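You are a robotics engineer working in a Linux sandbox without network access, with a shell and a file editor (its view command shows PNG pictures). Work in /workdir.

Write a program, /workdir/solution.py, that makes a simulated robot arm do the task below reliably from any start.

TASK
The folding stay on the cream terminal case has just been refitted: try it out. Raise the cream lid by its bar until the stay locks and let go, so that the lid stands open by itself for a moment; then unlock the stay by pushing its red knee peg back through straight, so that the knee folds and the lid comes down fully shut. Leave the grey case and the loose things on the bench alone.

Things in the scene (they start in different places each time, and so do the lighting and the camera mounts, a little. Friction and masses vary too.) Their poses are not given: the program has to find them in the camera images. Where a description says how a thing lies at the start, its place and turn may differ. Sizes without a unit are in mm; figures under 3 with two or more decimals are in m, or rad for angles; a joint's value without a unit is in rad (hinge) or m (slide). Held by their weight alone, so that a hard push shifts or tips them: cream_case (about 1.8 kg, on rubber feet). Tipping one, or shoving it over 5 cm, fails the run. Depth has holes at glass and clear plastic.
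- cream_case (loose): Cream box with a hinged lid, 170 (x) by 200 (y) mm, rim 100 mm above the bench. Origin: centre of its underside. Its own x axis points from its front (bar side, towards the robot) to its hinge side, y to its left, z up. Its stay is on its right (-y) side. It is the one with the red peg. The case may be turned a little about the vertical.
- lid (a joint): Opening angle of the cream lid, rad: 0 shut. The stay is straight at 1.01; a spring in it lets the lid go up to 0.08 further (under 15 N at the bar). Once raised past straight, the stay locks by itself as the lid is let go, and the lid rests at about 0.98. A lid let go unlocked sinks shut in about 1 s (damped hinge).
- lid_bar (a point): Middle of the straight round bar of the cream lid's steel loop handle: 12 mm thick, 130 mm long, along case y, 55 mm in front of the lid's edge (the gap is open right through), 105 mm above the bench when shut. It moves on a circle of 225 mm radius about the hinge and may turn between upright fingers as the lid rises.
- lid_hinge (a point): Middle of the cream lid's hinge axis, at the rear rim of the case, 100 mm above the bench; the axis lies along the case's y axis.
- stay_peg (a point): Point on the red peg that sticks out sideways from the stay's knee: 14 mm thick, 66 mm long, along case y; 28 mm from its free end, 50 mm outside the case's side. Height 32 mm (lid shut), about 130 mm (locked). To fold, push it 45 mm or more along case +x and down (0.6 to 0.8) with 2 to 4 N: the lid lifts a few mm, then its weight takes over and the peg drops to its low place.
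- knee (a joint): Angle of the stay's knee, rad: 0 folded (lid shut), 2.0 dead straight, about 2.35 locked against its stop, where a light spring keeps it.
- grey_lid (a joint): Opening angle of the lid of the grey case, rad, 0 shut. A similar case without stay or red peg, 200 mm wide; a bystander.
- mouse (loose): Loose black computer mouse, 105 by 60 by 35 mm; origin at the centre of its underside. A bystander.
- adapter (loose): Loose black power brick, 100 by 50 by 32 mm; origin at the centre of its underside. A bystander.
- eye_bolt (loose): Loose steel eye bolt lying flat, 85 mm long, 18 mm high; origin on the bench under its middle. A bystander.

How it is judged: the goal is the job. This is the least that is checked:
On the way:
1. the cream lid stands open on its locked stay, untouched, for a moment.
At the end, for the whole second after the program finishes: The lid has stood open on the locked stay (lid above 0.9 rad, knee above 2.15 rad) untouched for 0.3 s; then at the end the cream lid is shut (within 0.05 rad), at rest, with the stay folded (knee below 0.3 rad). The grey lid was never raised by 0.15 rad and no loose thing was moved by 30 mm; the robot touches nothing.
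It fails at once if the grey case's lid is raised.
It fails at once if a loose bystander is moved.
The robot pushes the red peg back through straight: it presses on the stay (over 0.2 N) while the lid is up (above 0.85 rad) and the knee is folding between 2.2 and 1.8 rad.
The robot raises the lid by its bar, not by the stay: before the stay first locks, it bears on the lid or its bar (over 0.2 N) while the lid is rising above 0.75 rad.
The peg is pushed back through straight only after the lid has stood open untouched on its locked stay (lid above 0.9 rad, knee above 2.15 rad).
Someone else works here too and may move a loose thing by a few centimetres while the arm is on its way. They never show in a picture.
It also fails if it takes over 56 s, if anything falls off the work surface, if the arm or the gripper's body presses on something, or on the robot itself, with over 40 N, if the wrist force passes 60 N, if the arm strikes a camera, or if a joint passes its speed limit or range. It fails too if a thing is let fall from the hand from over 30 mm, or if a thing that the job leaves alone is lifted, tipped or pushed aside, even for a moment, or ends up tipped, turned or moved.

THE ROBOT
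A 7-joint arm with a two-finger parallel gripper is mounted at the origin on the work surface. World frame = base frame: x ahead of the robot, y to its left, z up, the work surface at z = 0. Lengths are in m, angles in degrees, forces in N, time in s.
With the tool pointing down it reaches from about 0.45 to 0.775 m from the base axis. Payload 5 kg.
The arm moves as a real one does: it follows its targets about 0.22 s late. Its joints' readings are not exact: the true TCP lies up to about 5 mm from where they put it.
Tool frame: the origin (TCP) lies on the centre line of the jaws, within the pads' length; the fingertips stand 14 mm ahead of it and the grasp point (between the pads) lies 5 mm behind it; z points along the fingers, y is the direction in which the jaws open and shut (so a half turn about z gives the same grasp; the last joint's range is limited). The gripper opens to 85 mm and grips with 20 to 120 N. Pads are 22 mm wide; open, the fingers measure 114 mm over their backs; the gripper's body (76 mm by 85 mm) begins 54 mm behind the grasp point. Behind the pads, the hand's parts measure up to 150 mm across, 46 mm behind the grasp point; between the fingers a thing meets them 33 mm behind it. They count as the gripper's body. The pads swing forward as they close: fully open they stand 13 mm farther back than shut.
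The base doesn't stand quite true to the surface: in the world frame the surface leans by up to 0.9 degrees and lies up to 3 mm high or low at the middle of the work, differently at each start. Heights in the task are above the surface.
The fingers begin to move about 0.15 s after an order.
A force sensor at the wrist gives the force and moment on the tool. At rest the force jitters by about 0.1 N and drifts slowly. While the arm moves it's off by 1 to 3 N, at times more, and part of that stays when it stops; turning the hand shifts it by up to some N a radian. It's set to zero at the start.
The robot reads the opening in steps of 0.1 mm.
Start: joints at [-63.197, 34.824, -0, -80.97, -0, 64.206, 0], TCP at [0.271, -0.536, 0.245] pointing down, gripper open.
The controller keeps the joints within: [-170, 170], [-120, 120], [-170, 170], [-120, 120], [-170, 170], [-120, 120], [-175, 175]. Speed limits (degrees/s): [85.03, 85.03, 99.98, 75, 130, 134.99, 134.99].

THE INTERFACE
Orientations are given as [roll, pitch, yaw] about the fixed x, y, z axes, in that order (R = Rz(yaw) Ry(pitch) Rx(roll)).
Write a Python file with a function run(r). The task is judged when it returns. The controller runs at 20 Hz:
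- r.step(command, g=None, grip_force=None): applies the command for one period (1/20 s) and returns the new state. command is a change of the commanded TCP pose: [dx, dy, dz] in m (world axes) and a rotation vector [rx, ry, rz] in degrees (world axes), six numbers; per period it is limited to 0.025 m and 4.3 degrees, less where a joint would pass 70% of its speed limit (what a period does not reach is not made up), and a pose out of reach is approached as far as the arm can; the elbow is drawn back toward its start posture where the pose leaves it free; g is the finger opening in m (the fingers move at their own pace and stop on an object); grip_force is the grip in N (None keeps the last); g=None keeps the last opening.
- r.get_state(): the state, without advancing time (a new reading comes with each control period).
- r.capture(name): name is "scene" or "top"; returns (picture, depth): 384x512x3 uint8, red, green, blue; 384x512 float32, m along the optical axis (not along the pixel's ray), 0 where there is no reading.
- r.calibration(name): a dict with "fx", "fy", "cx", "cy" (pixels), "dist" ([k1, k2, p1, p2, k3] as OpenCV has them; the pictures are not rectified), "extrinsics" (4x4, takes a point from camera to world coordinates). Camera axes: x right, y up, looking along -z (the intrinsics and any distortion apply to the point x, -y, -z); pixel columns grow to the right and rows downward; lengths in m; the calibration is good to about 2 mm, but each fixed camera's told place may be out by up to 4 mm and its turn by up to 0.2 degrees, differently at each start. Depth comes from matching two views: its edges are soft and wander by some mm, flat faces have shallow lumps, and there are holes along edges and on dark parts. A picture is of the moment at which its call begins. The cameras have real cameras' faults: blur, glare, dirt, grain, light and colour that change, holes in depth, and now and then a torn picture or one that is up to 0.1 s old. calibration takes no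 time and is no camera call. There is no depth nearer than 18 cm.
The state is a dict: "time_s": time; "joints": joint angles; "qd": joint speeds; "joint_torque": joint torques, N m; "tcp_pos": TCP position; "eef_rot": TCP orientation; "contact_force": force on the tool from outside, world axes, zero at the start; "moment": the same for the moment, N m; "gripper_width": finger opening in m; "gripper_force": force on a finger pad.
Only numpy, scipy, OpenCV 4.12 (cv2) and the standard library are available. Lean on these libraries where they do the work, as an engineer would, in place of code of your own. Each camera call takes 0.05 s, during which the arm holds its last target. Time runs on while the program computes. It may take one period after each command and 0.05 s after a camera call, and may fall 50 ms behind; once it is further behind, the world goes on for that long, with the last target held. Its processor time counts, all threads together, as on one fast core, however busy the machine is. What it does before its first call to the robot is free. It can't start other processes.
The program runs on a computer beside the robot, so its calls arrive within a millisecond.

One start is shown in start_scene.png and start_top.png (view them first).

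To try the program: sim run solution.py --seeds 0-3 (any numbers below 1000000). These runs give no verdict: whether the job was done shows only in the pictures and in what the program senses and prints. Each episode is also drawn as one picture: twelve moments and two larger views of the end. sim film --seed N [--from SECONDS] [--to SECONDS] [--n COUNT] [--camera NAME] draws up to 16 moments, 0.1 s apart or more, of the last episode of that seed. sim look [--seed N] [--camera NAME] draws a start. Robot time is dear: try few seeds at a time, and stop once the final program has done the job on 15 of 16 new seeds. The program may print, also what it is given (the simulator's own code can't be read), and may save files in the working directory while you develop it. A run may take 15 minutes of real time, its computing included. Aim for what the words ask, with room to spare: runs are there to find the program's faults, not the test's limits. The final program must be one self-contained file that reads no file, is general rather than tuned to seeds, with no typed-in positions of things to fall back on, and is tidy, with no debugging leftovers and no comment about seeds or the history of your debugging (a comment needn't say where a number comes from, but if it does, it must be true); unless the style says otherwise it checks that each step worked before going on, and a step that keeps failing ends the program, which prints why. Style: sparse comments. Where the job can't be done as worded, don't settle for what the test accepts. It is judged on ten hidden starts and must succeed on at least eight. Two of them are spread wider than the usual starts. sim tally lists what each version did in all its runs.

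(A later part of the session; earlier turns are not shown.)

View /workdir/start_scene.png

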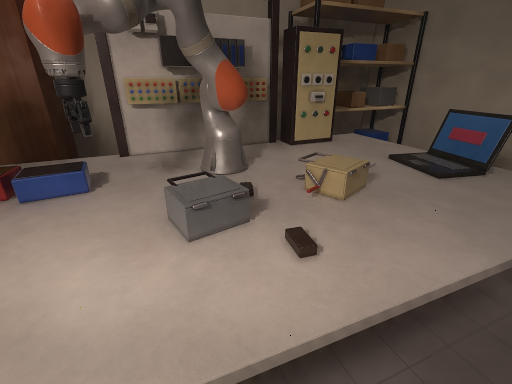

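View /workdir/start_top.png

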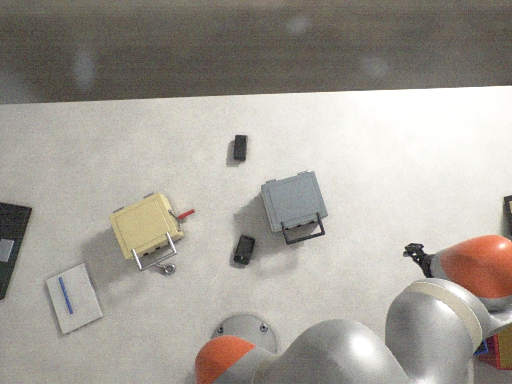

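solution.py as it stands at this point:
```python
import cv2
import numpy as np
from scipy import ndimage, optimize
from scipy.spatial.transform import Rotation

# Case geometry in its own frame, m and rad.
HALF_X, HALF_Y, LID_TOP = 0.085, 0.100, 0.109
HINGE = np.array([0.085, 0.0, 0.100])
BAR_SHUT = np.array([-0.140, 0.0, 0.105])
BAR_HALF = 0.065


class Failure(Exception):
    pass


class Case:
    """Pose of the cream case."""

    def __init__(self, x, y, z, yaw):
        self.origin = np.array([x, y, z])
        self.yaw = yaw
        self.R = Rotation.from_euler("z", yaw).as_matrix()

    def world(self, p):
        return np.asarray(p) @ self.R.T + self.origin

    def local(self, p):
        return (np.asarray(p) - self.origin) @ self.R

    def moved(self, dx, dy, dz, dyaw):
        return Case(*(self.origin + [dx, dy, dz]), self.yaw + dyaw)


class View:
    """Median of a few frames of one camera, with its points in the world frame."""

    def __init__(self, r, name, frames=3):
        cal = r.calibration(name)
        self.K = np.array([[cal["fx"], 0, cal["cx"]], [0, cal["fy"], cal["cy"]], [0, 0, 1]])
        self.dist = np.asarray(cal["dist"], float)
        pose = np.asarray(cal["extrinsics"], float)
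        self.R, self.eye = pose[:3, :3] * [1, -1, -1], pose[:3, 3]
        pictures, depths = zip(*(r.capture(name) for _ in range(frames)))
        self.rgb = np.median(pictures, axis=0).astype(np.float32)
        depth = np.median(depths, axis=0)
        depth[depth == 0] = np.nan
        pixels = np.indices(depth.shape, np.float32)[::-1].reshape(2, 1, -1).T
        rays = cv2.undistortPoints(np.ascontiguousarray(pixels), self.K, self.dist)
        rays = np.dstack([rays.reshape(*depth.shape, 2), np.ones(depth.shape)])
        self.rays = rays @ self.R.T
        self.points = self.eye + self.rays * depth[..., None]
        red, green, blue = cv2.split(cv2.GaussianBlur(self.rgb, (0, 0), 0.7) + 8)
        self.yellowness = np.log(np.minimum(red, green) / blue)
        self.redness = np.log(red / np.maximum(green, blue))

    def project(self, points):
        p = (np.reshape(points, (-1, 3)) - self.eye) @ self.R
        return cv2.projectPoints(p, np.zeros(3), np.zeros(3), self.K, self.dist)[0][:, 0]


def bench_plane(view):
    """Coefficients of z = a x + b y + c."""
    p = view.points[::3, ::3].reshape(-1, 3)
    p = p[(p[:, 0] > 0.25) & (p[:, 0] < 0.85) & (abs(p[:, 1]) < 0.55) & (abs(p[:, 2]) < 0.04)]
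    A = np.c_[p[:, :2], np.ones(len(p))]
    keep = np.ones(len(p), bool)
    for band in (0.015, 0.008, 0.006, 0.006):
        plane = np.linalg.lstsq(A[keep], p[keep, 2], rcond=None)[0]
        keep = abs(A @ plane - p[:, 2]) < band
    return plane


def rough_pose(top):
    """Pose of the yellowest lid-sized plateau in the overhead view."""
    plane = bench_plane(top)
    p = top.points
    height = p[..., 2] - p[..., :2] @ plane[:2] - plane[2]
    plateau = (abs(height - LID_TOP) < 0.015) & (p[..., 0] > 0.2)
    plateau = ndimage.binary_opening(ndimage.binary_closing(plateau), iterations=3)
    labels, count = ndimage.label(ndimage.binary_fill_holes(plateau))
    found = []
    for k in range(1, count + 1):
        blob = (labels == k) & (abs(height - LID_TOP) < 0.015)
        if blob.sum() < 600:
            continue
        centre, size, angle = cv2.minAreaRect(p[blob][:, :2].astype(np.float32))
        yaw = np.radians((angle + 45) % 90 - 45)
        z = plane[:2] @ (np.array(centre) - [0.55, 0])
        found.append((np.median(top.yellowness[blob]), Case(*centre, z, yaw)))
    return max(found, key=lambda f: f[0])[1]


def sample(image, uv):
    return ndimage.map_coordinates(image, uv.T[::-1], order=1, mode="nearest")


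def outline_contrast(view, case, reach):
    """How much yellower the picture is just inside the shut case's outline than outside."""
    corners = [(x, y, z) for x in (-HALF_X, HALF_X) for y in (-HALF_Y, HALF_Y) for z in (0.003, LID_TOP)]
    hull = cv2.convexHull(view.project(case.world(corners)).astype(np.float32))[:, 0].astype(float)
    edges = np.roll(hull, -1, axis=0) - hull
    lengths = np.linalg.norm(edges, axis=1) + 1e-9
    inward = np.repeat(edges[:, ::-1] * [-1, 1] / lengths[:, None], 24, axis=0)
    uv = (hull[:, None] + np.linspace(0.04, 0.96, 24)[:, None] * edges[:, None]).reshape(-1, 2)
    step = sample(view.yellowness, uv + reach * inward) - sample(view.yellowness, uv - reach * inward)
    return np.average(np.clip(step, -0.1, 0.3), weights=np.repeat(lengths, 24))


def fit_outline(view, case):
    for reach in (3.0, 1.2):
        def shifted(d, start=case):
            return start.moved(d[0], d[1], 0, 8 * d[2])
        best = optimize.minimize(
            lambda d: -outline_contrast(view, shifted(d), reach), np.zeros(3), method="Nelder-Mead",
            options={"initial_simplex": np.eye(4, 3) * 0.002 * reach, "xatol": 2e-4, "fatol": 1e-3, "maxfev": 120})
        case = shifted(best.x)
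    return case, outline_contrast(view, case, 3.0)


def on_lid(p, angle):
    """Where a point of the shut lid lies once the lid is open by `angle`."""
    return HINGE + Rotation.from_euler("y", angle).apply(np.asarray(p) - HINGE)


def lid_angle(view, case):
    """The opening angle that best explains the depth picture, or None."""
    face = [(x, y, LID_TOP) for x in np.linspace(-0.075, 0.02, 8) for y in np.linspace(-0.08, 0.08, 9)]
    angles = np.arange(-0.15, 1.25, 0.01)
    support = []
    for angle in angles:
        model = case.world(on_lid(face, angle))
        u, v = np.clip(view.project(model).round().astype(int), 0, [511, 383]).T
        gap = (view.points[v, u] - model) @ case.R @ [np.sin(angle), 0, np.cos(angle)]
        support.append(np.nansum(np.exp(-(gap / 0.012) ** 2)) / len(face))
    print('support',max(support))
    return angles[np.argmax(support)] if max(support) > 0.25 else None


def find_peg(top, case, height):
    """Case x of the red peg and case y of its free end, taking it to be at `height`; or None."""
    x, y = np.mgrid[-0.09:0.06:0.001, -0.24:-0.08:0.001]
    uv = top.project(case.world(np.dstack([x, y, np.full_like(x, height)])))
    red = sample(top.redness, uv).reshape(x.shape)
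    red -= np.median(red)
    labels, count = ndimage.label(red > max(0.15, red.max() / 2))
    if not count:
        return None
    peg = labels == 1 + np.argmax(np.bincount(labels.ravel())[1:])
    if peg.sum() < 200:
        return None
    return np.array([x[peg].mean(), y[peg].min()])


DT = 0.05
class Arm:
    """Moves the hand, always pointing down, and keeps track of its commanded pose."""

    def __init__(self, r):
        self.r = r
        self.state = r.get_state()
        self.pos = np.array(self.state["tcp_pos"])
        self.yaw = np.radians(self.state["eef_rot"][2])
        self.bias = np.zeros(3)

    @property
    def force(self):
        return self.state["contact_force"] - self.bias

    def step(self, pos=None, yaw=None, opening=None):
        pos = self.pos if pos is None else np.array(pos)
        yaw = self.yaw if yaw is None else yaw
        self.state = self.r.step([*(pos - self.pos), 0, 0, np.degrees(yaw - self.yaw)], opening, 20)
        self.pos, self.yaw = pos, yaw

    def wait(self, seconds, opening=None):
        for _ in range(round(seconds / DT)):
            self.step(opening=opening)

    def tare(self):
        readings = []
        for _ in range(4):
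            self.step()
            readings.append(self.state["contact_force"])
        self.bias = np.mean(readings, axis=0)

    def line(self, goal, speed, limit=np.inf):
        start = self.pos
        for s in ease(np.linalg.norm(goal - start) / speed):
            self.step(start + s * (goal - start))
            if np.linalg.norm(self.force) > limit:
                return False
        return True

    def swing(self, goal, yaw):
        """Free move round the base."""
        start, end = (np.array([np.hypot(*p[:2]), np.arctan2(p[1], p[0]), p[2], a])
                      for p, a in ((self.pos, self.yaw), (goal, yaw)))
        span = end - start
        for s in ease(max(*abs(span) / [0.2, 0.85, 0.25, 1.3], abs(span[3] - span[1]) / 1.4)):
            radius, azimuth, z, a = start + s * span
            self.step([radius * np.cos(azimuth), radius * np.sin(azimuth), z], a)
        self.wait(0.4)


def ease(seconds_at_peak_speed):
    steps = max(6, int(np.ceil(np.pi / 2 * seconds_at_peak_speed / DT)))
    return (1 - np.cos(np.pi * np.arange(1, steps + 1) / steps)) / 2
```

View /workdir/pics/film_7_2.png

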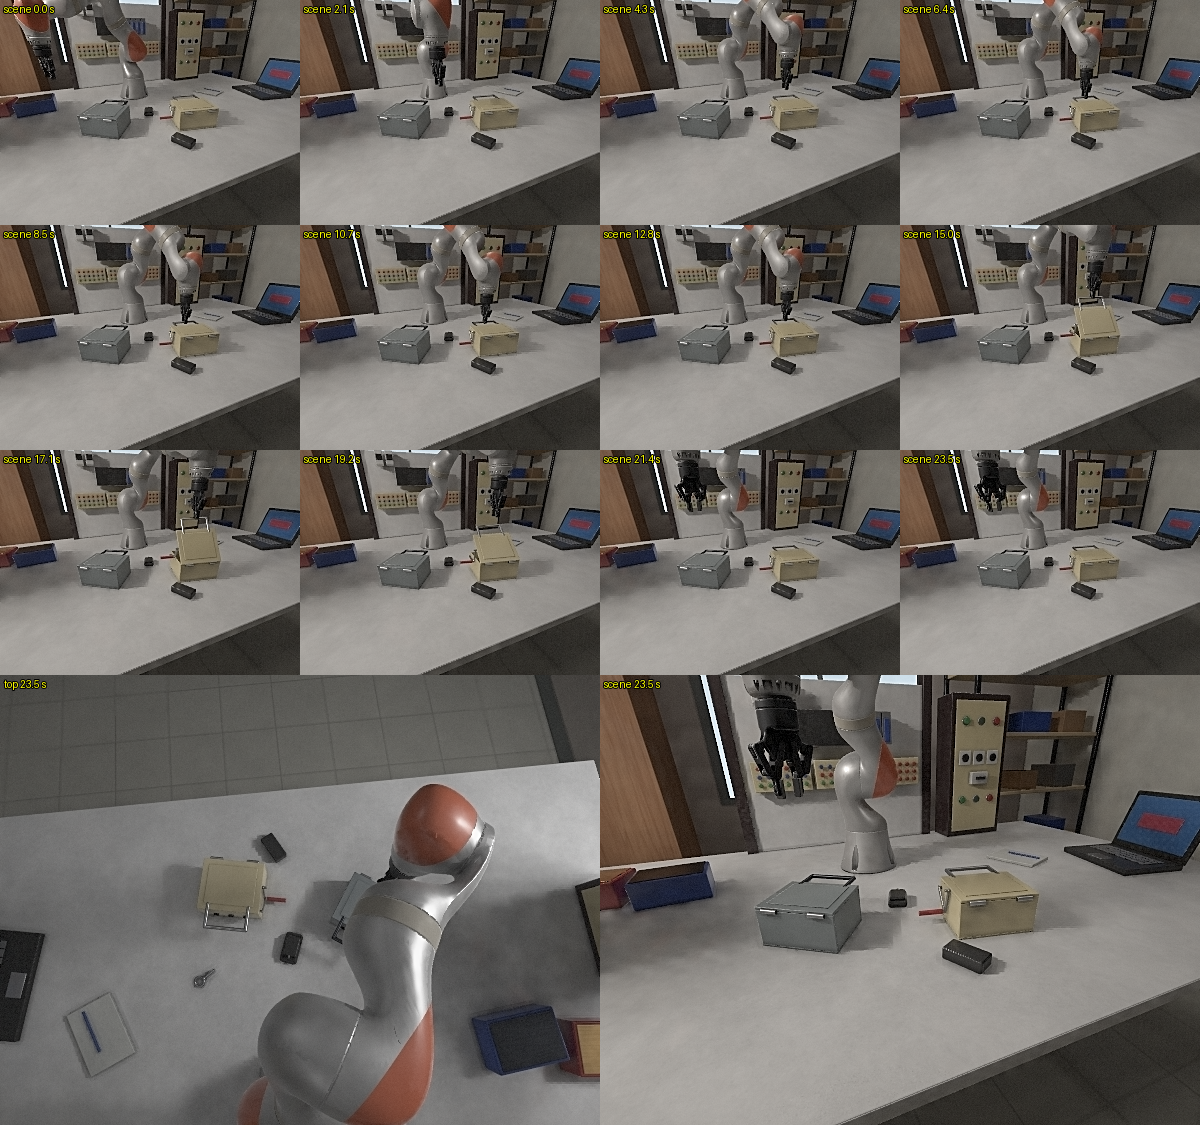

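```bash
cd /workdir; cat > solution.py <<'E'
"""Raise the cream case's lid until its stay locks, let go, then fold the stay by its red peg."""
import cv2
import numpy as np
from scipy import ndimage, optimize
from scipy.spatial.transform import Rotation

# Units are m, rad, N and s. Points of the case are in its own frame.
HALF_X, HALF_Y, LID_TOP = 0.085, 0.100, 0.109
HINGE = np.array([0.085, 0.0, 0.100])
BAR = np.array([-0.140, 0.0, 0.105])
BAR_THICKNESS = 0.012
LID_REST, LID_STRAIGHT, LID_LIMIT = 0.98, 1.01, 1.09
PEG_LOW, PEG_HIGH, PEG_RADIUS = 0.032, 0.130, 0.007
PEG_PUSH = np.array([0.6, 0.0, -0.8])

DT = 0.05
TIME_LIMIT = 56.0
UP = np.array([0.0, 0.0, 1.0])
FINGERTIP = 0.014
BAR_OPENING, PUSH_OPENING = 0.042, 0.005
GRIP_FORCE = 20.0


class Failure(Exception):
    """A step did not work."""


class Case:
    """Pose of the cream case."""

    def __init__(self, origin, yaw):
        self.origin = np.array(origin, float)
        self.yaw = yaw
        self.R = Rotation.from_euler("z", yaw).as_matrix()

    def world(self, p):
        return np.asarray(p) @ self.R.T + self.origin

    def local(self, p):
        return (np.asarray(p) - self.origin) @ self.R


def on_lid(p, angle):
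    """Where a point of the shut lid lies once the lid is open by `angle`."""
    return HINGE + Rotation.from_euler("y", angle).apply(np.asarray(p) - HINGE)


def lid_normal(angle):
    return np.array([np.sin(angle), 0.0, np.cos(angle)])


# Seeing

class View:
    """Median of three frames of one camera, with its points in the world frame."""

    def __init__(self, r, name):
        cal = r.calibration(name)
        self.K = np.array([[cal["fx"], 0, cal["cx"]], [0, cal["fy"], cal["cy"]], [0, 0, 1]])
        self.dist = np.asarray(cal["dist"], float)
        pose = np.asarray(cal["extrinsics"], float)
        self.R, self.eye = pose[:3, :3] * [1, -1, -1], pose[:3, 3]

        pictures, depths = zip(*(r.capture(name) for _ in range(3)))
        depth = np.median(depths, axis=0)
        depth[depth == 0] = np.nan
        pixels = np.dstack(np.indices(depth.shape, np.float32)[::-1]).reshape(-1, 1, 2)
        rays = cv2.undistortPoints(pixels, self.K, self.dist).reshape(*depth.shape, 2)
        self.points = self.eye + np.dstack([rays * depth[..., None], depth]) @ self.R.T

        picture = np.median(pictures, axis=0).astype(np.float32)
        red, green, blue = cv2.split(cv2.GaussianBlur(picture, (0, 0), 0.7) + 8)
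        self.yellowness = np.log(np.minimum(red, green) / blue)
        self.redness = np.log(red / np.maximum(green, blue))

    def project(self, points):
        p = (np.reshape(points, (-1, 3)) - self.eye) @ self.R
        return cv2.projectPoints(p, np.zeros(3), np.zeros(3), self.K, self.dist)[0][:, 0]


def sample(image, uv):
    return ndimage.map_coordinates(image, uv.T[::-1], order=1, mode="nearest")


def bench_plane(view):
    """A point in the middle of the bench's working area, and the bench's slope along x and y."""
    p = view.points[::3, ::3].reshape(-1, 3)
    p = p[(p[:, 0] > 0.25) & (p[:, 0] < 0.85) & (abs(p[:, 1]) < 0.55) & (abs(p[:, 2]) < 0.04)]
    if len(p) < 500:
        raise Failure("the bench is not in view")
    middle = p[:, :2].mean(axis=0)
    A = np.c_[p[:, :2] - middle, np.ones(len(p))]
    keep = np.ones(len(p), bool)
    for band in (0.015, 0.008, 0.006, 0.006):
        plane = np.linalg.lstsq(A[keep], p[keep, 2], rcond=None)[0]
        keep = abs(A @ plane - p[:, 2]) < band
    return np.r_[middle, plane[2]], plane[:2]


def rough_pose(top):
    """Pose of the yellowest lid-sized plateau in the overhead view."""
    middle, slope = bench_plane(top)
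    level = abs((top.points - middle) @ np.r_[-slope, 1] - LID_TOP) < 0.015
    plateaus = ndimage.binary_opening(ndimage.binary_closing(level), iterations=3)
    labels, count = ndimage.label(plateaus)
    found = []
    for label in range(1, count + 1):
        blob = (labels == label) & level
        if blob.sum() < 400:
            continue
        centre, size, angle = cv2.minAreaRect(top.points[blob][:, :2].astype(np.float32))
        if min(size) > 0.11 and max(size) < 0.26:
            # The depth's offset is less certain than the bench's height, so only its slope is used.
            case = Case([*centre, slope @ (centre - middle[:2])], np.radians((angle + 45) % 90 - 45))
            found.append((np.median(top.yellowness[blob]), case))
    if not found:
        raise Failure("no shut case is in view")
    return max(found, key=lambda f: f[0])[1]


def outline_contrast(view, case, reach):
    """How much yellower the picture is `reach` pixels inside the shut case's outline than outside."""
    corners = [(x, y, z) for x in (-HALF_X, HALF_X) for y in (-HALF_Y, HALF_Y) for z in (0.003, LID_TOP)]
    hull = cv2.convexHull(view.project(case.world(corners)).astype(np.float32))[:, 0].astype(float)
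    edges = np.roll(hull, -1, axis=0) - hull
    lengths = np.linalg.norm(edges, axis=1)
    along = np.linspace(0.04, 0.96, 24)
    uv = (hull[:, None] + along[:, None] * edges[:, None]).reshape(-1, 2)
    inward = reach * np.repeat(edges[:, ::-1] * [-1, 1] / lengths[:, None], len(along), axis=0)
    step = sample(view.yellowness, uv + inward) - sample(view.yellowness, uv - inward)
    return np.average(np.clip(step, -0.1, 0.3), weights=np.repeat(lengths, len(along)))


def fit_outline(view, case):
    """The pose near `case` whose outline fits the picture best."""
    def shifted(d):
        return Case(case.origin + [d[0], d[1], 0], case.yaw + d[2] / HALF_Y)

    shift = np.zeros(3)
    for reach in (8.0, 3.0, 1.2):
        options = {"initial_simplex": shift + np.eye(4, 3) * 0.002 * reach, "xatol": 2e-4, "maxfev": 120}
        shift = optimize.minimize(lambda d: -outline_contrast(view, shifted(d), reach), shift,
                                  method="Nelder-Mead", options=options).x
    return shifted(shift)


def find_peg(top, case, height):
    """The free end of the red peg in the case's frame, taking it to be at `height`."""
    x, y = np.mgrid[-0.08:0.04:0.001, -0.22:-0.09:0.001]
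    uv = top.project(case.world(np.dstack([x, y, np.full_like(x, height)])))
    red = sample(top.redness, uv).reshape(x.shape)
    red -= np.median(red)
    labels, _ = ndimage.label(red > max(0.15, red.max() / 2))
    sizes = np.bincount(labels.ravel(), minlength=2)[1:]
    if sizes.max() < 200:
        raise Failure("the red peg is not in view")
    peg = labels == 1 + np.argmax(sizes)
    return np.array([x[peg].mean(), y[peg].min(), height])


def lid_angle(views, case):
    """The opening angle that best explains the depth pictures."""
    face = [(x, y, LID_TOP) for x in np.linspace(-0.075, 0.02, 8) for y in np.linspace(-0.08, 0.08, 9)]
    angles = np.arange(-0.15, 1.25, 0.01)
    support = np.zeros(len(angles))
    for i, angle in enumerate(angles):
        model = case.world(on_lid(face, angle))
        for view in views:
            u, v = np.clip(view.project(model).round().astype(int), 0, [511, 383]).T
            gap = (view.points[v, u] - model) @ case.R @ lid_normal(angle)
            support[i] += np.nansum(np.exp(-(gap / 0.015) ** 2)) / len(face)
    if support.max() < 0.4:
        raise Failure("the lid is not in view")
    return angles[np.argmax(support)]


# Moving

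def ease(seconds_at_peak_speed):
    """Fractions of a move, one per period, starting and ending at rest."""
    steps = max(6, int(np.ceil(np.pi / 2 * seconds_at_peak_speed / DT)))
    return (1 - np.cos(np.pi * np.arange(1, steps + 1) / steps)) / 2


class Arm:
    """Moves the hand, always pointing down, and keeps track of its commanded pose."""

    def __init__(self, r):
        self.r = r
        self.state = r.get_state()
        self.pos = np.array(self.state["tcp_pos"])
        self.yaw = np.radians(self.state["eef_rot"][2])
        self.bias = np.zeros(3)

    @property
    def force(self):
        return self.state["contact_force"] - self.bias

    @property
    def time_left(self):
        return TIME_LIMIT - self.r.get_state()["time_s"]

    def step(self, pos=None, yaw=None, opening=None):
        pos = self.pos if pos is None else np.array(pos)
        yaw = self.yaw if yaw is None else yaw
        command = [*(pos - self.pos), 0, 0, np.degrees(yaw - self.yaw)]
        self.state = self.r.step(command, opening, GRIP_FORCE)
        self.pos, self.yaw = pos, yaw

    def wait(self, seconds, opening=None):
        for _ in range(round(seconds / DT)):
            self.step(opening=opening)

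    def tare(self):
        readings = []
        for _ in range(4):
            self.step()
            readings.append(self.state["contact_force"])
        self.bias = np.mean(readings, axis=0)

    def line(self, goal, speed, force_limit=np.inf):
        start = self.pos
        for s in ease(np.linalg.norm(goal - start) / speed):
            self.step(start + s * (goal - start))
            if np.linalg.norm(self.force) > force_limit:
                self.step(self.state["tcp_pos"])
                raise Failure(f"the hand met more than {force_limit:.0f} N on its way")

    def rise(self, height):
        if height > self.pos[2]:
            self.line(np.r_[self.pos[:2], height], 0.25)

    def swing(self, goal, yaw):
        """Free move round the base."""
        start, end = (np.array([np.hypot(*p[:2]), np.arctan2(p[1], p[0]), p[2], a])
                      for p, a in ((self.pos, self.yaw), (goal, yaw)))
        span = end - start
        for s in ease(max(*abs(span) / [0.2, 0.85, 0.25, 1.3], abs(span[3] - span[1]) / 1.4)):
            radius, azimuth, z, a = start + s * span
            self.step([radius * np.cos(azimuth), radius * np.sin(azimuth), z], a)

    def stand_aside(self, case):
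        """Swing to the right of the case, out of the overhead camera's way."""
        turn = np.arctan2(case.origin[1], case.origin[0]) - 0.8 - np.arctan2(self.pos[1], self.pos[0])
        self.swing(Rotation.from_euler("z", turn).apply(self.pos), self.yaw + turn)
        self.wait(0.3)


# The job

def check_unmoved(r, seen):
    now = fit_outline(View(r, "scene"), seen)
    if np.linalg.norm(now.world(BAR) - seen.world(BAR)) > 0.007:
        raise Failure("the case has been moved")


def reach_bar(arm, case):
    """Bring the open fingers down astride the bar."""
    seen = fit_outline(View(arm.r, "scene"), case)
    bar = case.world(BAR)
    arm.step(opening=BAR_OPENING)
    arm.swing(bar + 0.11 * UP, case.yaw - np.pi / 2)
    arm.line(bar + 0.04 * UP, 0.15)
    arm.wait(0.5)
    arm.tare()
    check_unmoved(arm.r, seen)
    arm.line(bar - 0.005 * UP, 0.05, force_limit=6)
    arm.wait(0.2)
    check_unmoved(arm.r, seen)


def grip_bar(arm, case):
    """Close until a pad feels the bar, centre the hand on it, and grip."""
    ahead = case.R[:, 0]
    at_rest = arm.force @ ahead
    for opening in np.arange(BAR_OPENING, BAR_THICKNESS - 0.002, -0.0006):
        arm.step(opening=opening)
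        touch = arm.force @ ahead - at_rest
        if abs(touch) > 1.0:
            width = arm.state["gripper_width"]
            arm.step(opening=width + 0.001)
            arm.line(arm.pos + ahead * np.sign(touch) * (width - BAR_THICKNESS) / 2, 0.04)
            arm.wait(0.2)
            break
    for opening in np.arange(arm.state["gripper_width"], 0, -0.002):
        arm.step(opening=opening)
    arm.wait(0.3, opening=0)
    if abs(arm.state["gripper_width"] - BAR_THICKNESS) > 0.004:
        raise Failure("the fingers did not close on the bar")


def raise_lid(arm, case):
    """Carry the bar round the hinge until the stay pulls taut, then set the lid down on the stay."""
    offset = case.local(arm.pos) - BAR

    def carry(angle):
        # The bar rolls on the pads, so the hand yields along the lid. Returns the load across it.
        force = arm.force @ case.R
        if np.linalg.norm(force) > 20 or arm.state["gripper_width"] < BAR_THICKNESS / 2:
            raise Failure("the lid jammed or its bar slipped out")
        outward = lid_normal(angle - np.pi / 2)
        offset[:] += 3e-5 * (force @ outward) * outward
        arm.step(case.world(on_lid(BAR, angle) + offset))
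        return -force @ lid_normal(angle)

    slack = LID_REST - 0.06
    for s in ease(slack / 0.35):
        carry(s * slack)
    weight = np.median([carry(angle) for angle in np.arange(slack, LID_REST, 0.004)][5:])
    loads = []
    for angle in np.arange(LID_REST, LID_LIMIT, 0.002):
        loads.append(carry(angle) - weight)
        if angle > LID_STRAIGHT and np.mean(loads[-3:]) > 2.0:
            break
    for _ in range(5):
        carry(angle)
    for angle in np.arange(angle, LID_REST - 0.02, -0.003):
        loads.append(carry(angle))
        if angle < LID_STRAIGHT and np.mean(loads[-3:]) < -1.0:
            break


def let_go(arm):
    arm.wait(0.6, opening=BAR_OPENING - 0.006)
    arm.rise(max(arm.pos[2] + 0.06, 0.21))


def open_lid(arm):
    """Leave the lid standing on its stay. Returns the case's pose as seen and as felt."""
    top = View(arm.r, "top")
    case = fit_outline(top, rough_pose(top))
    find_peg(top, case, PEG_LOW)  # only the cream case has one
    try:
        reach_bar(arm, case)
        grip_bar(arm, case)
        felt = Case(case.world((case.local(arm.pos) - BAR) * [1, 0, 0]), case.yaw)
        raise_lid(arm, case)
    finally:
        let_go(arm)
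        arm.stand_aside(case)
    angle = lid_angle([View(arm.r, "top"), View(arm.r, "scene")], case)
    if angle < 0.85:
        raise Failure("the stay did not lock")
    print(f"The lid stands by itself at {angle:.2f} rad.")
    return case, felt


def fold_stay(arm, case, felt):
    """Push the peg through straight with the fingertips and see the lid shut."""
    peg_end = find_peg(View(arm.r, "top"), case, PEG_HIGH)
    # Pressing near the free end keeps the hand clear of the sinking lid.
    touch = peg_end + [-0.003, 0.018, PEG_RADIUS + FINGERTIP]
    start = felt.world(touch - 0.02 * PEG_PUSH)
    clear = arm.pos[2]
    arm.step(opening=PUSH_OPENING)
    arm.swing(np.r_[start[:2], clear], case.yaw - np.pi / 2)
    try:
        arm.tare()
        arm.line(start + 0.01 * UP, 0.18, force_limit=10)
        arm.line(start, 0.04, force_limit=10)
        arm.line(felt.world(touch + 0.05 * PEG_PUSH), 0.04, force_limit=12)
        arm.wait(0.5)
    finally:
        arm.rise(clear)
        arm.stand_aside(case)
    angle = lid_angle([View(arm.r, "top"), View(arm.r, "scene")], case)
    if angle > 0.12:
        raise Failure(f"the lid is still open by {angle:.2f} rad")
    print("The stay is folded and the lid is shut.")


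def attempt(step, tries, seconds_needed, arm, *args):
    for _ in range(tries):
        if arm.time_left < seconds_needed:
            raise Failure(f"too little time is left for {step.__name__}")
        try:
            return step(arm, *args)
        except Failure as why:
            print(f"{step.__name__}: {why}")
    raise Failure(f"{step.__name__} failed {tries} times")


def run(r):
    arm = Arm(r)
    try:
        case, felt = attempt(open_lid, 4, 31, arm)
        attempt(fold_stay, 3, 12, arm, case, felt)
    except Failure as why:
        print(f"Stopped: {why}.")
E
cat > dbg_tail.py <<'E'

import sys,pickle
_log=[];_S={}
_st=Arm.step
def _step(s,*a,**k):
    _st(s,*a,**k)
    f=sys._getframe(1);names=[]
    while f and f.f_code.co_name!='attempt': names.append(f.f_code.co_name);f=f.f_back
    c=_S.get('c')
    if c: _log.append('%.2f %s %s %s %s %.1f %.1f'%(s.state['time_s'],'/'.join(names[:2]),c.local(s.pos)*1e3,c.local(s.state['tcp_pos'])*1e3,s.force@c.R,s.state['gripper_width']*1e3,s.state['gripper_force']))
    f=sys._getframe(1)
    if f.f_code.co_name=='carry':
        a=f.f_locals['angle'];F=s.force@c.R
        _log[-1]+=' a=%.3f rad %.1f tan %.1f off %s'%(a,F@lid_normal(a-np.pi/2),-F@lid_normal(a),f.f_locals['offset']*1e3)
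Arm.step=_step
_rb=reach_bar
def reach_bar(arm,case): _S['c']=case;print('case',case.origin*1e3,round(np.degrees(case.yaw),1));_rb(arm,case)
_fp=find_peg
def find_peg(*a): p=_fp(*a);print('peg',p*1e3);return p
_la=lid_angle
def lid_angle(*a): p=_la(*a);print('lid %.2f'%p);return p
_fo=fit_outline
def fit_outline(v,c):
    n=_fo(v,c);print('  fit',(n.world(BAR)-c.world(BAR))[:2]*1e3,'%.1f q=%.2f'%(np.degrees(n.yaw-c.yaw),outline_contrast(v,n,3)),end=';');return n
class _R:
    def __init__(s,r): s.r=r;s.caps=[]
    def __getattr__(s,n): return getattr(s.r,n)
    def capture(s,n): c=s.r.capture(n);s.caps.append((n,c));return c
_run=run
def run(r):
    np.set_printoptions(precision=1,suppress=True)
    r=_R(r)
    try: _run(r)
    finally:
        k='%d'%(abs(r.calibration('top')['extrinsics'][0][3])*1e7);print('id',k)
        open(f'/workdir/data/{k}.log','w').write('\n'.join(_log))
        pickle.dump((r.caps,{n:r.calibration(n) for n in('top','scene')}),open(f'/workdir/data/{k}.pkl','wb'))
E
cat solution.py dbg_tail.py > dbg.py; sim run dbg.py --seeds 2; awk '/grip_bar/&&NR%3==0 || /carry/&&(NR%4==0||/a=(0.9[3-9]|1\.)/) || /fold_stay/&&!/swing/&&NR%2==0' data/3154877.log
```

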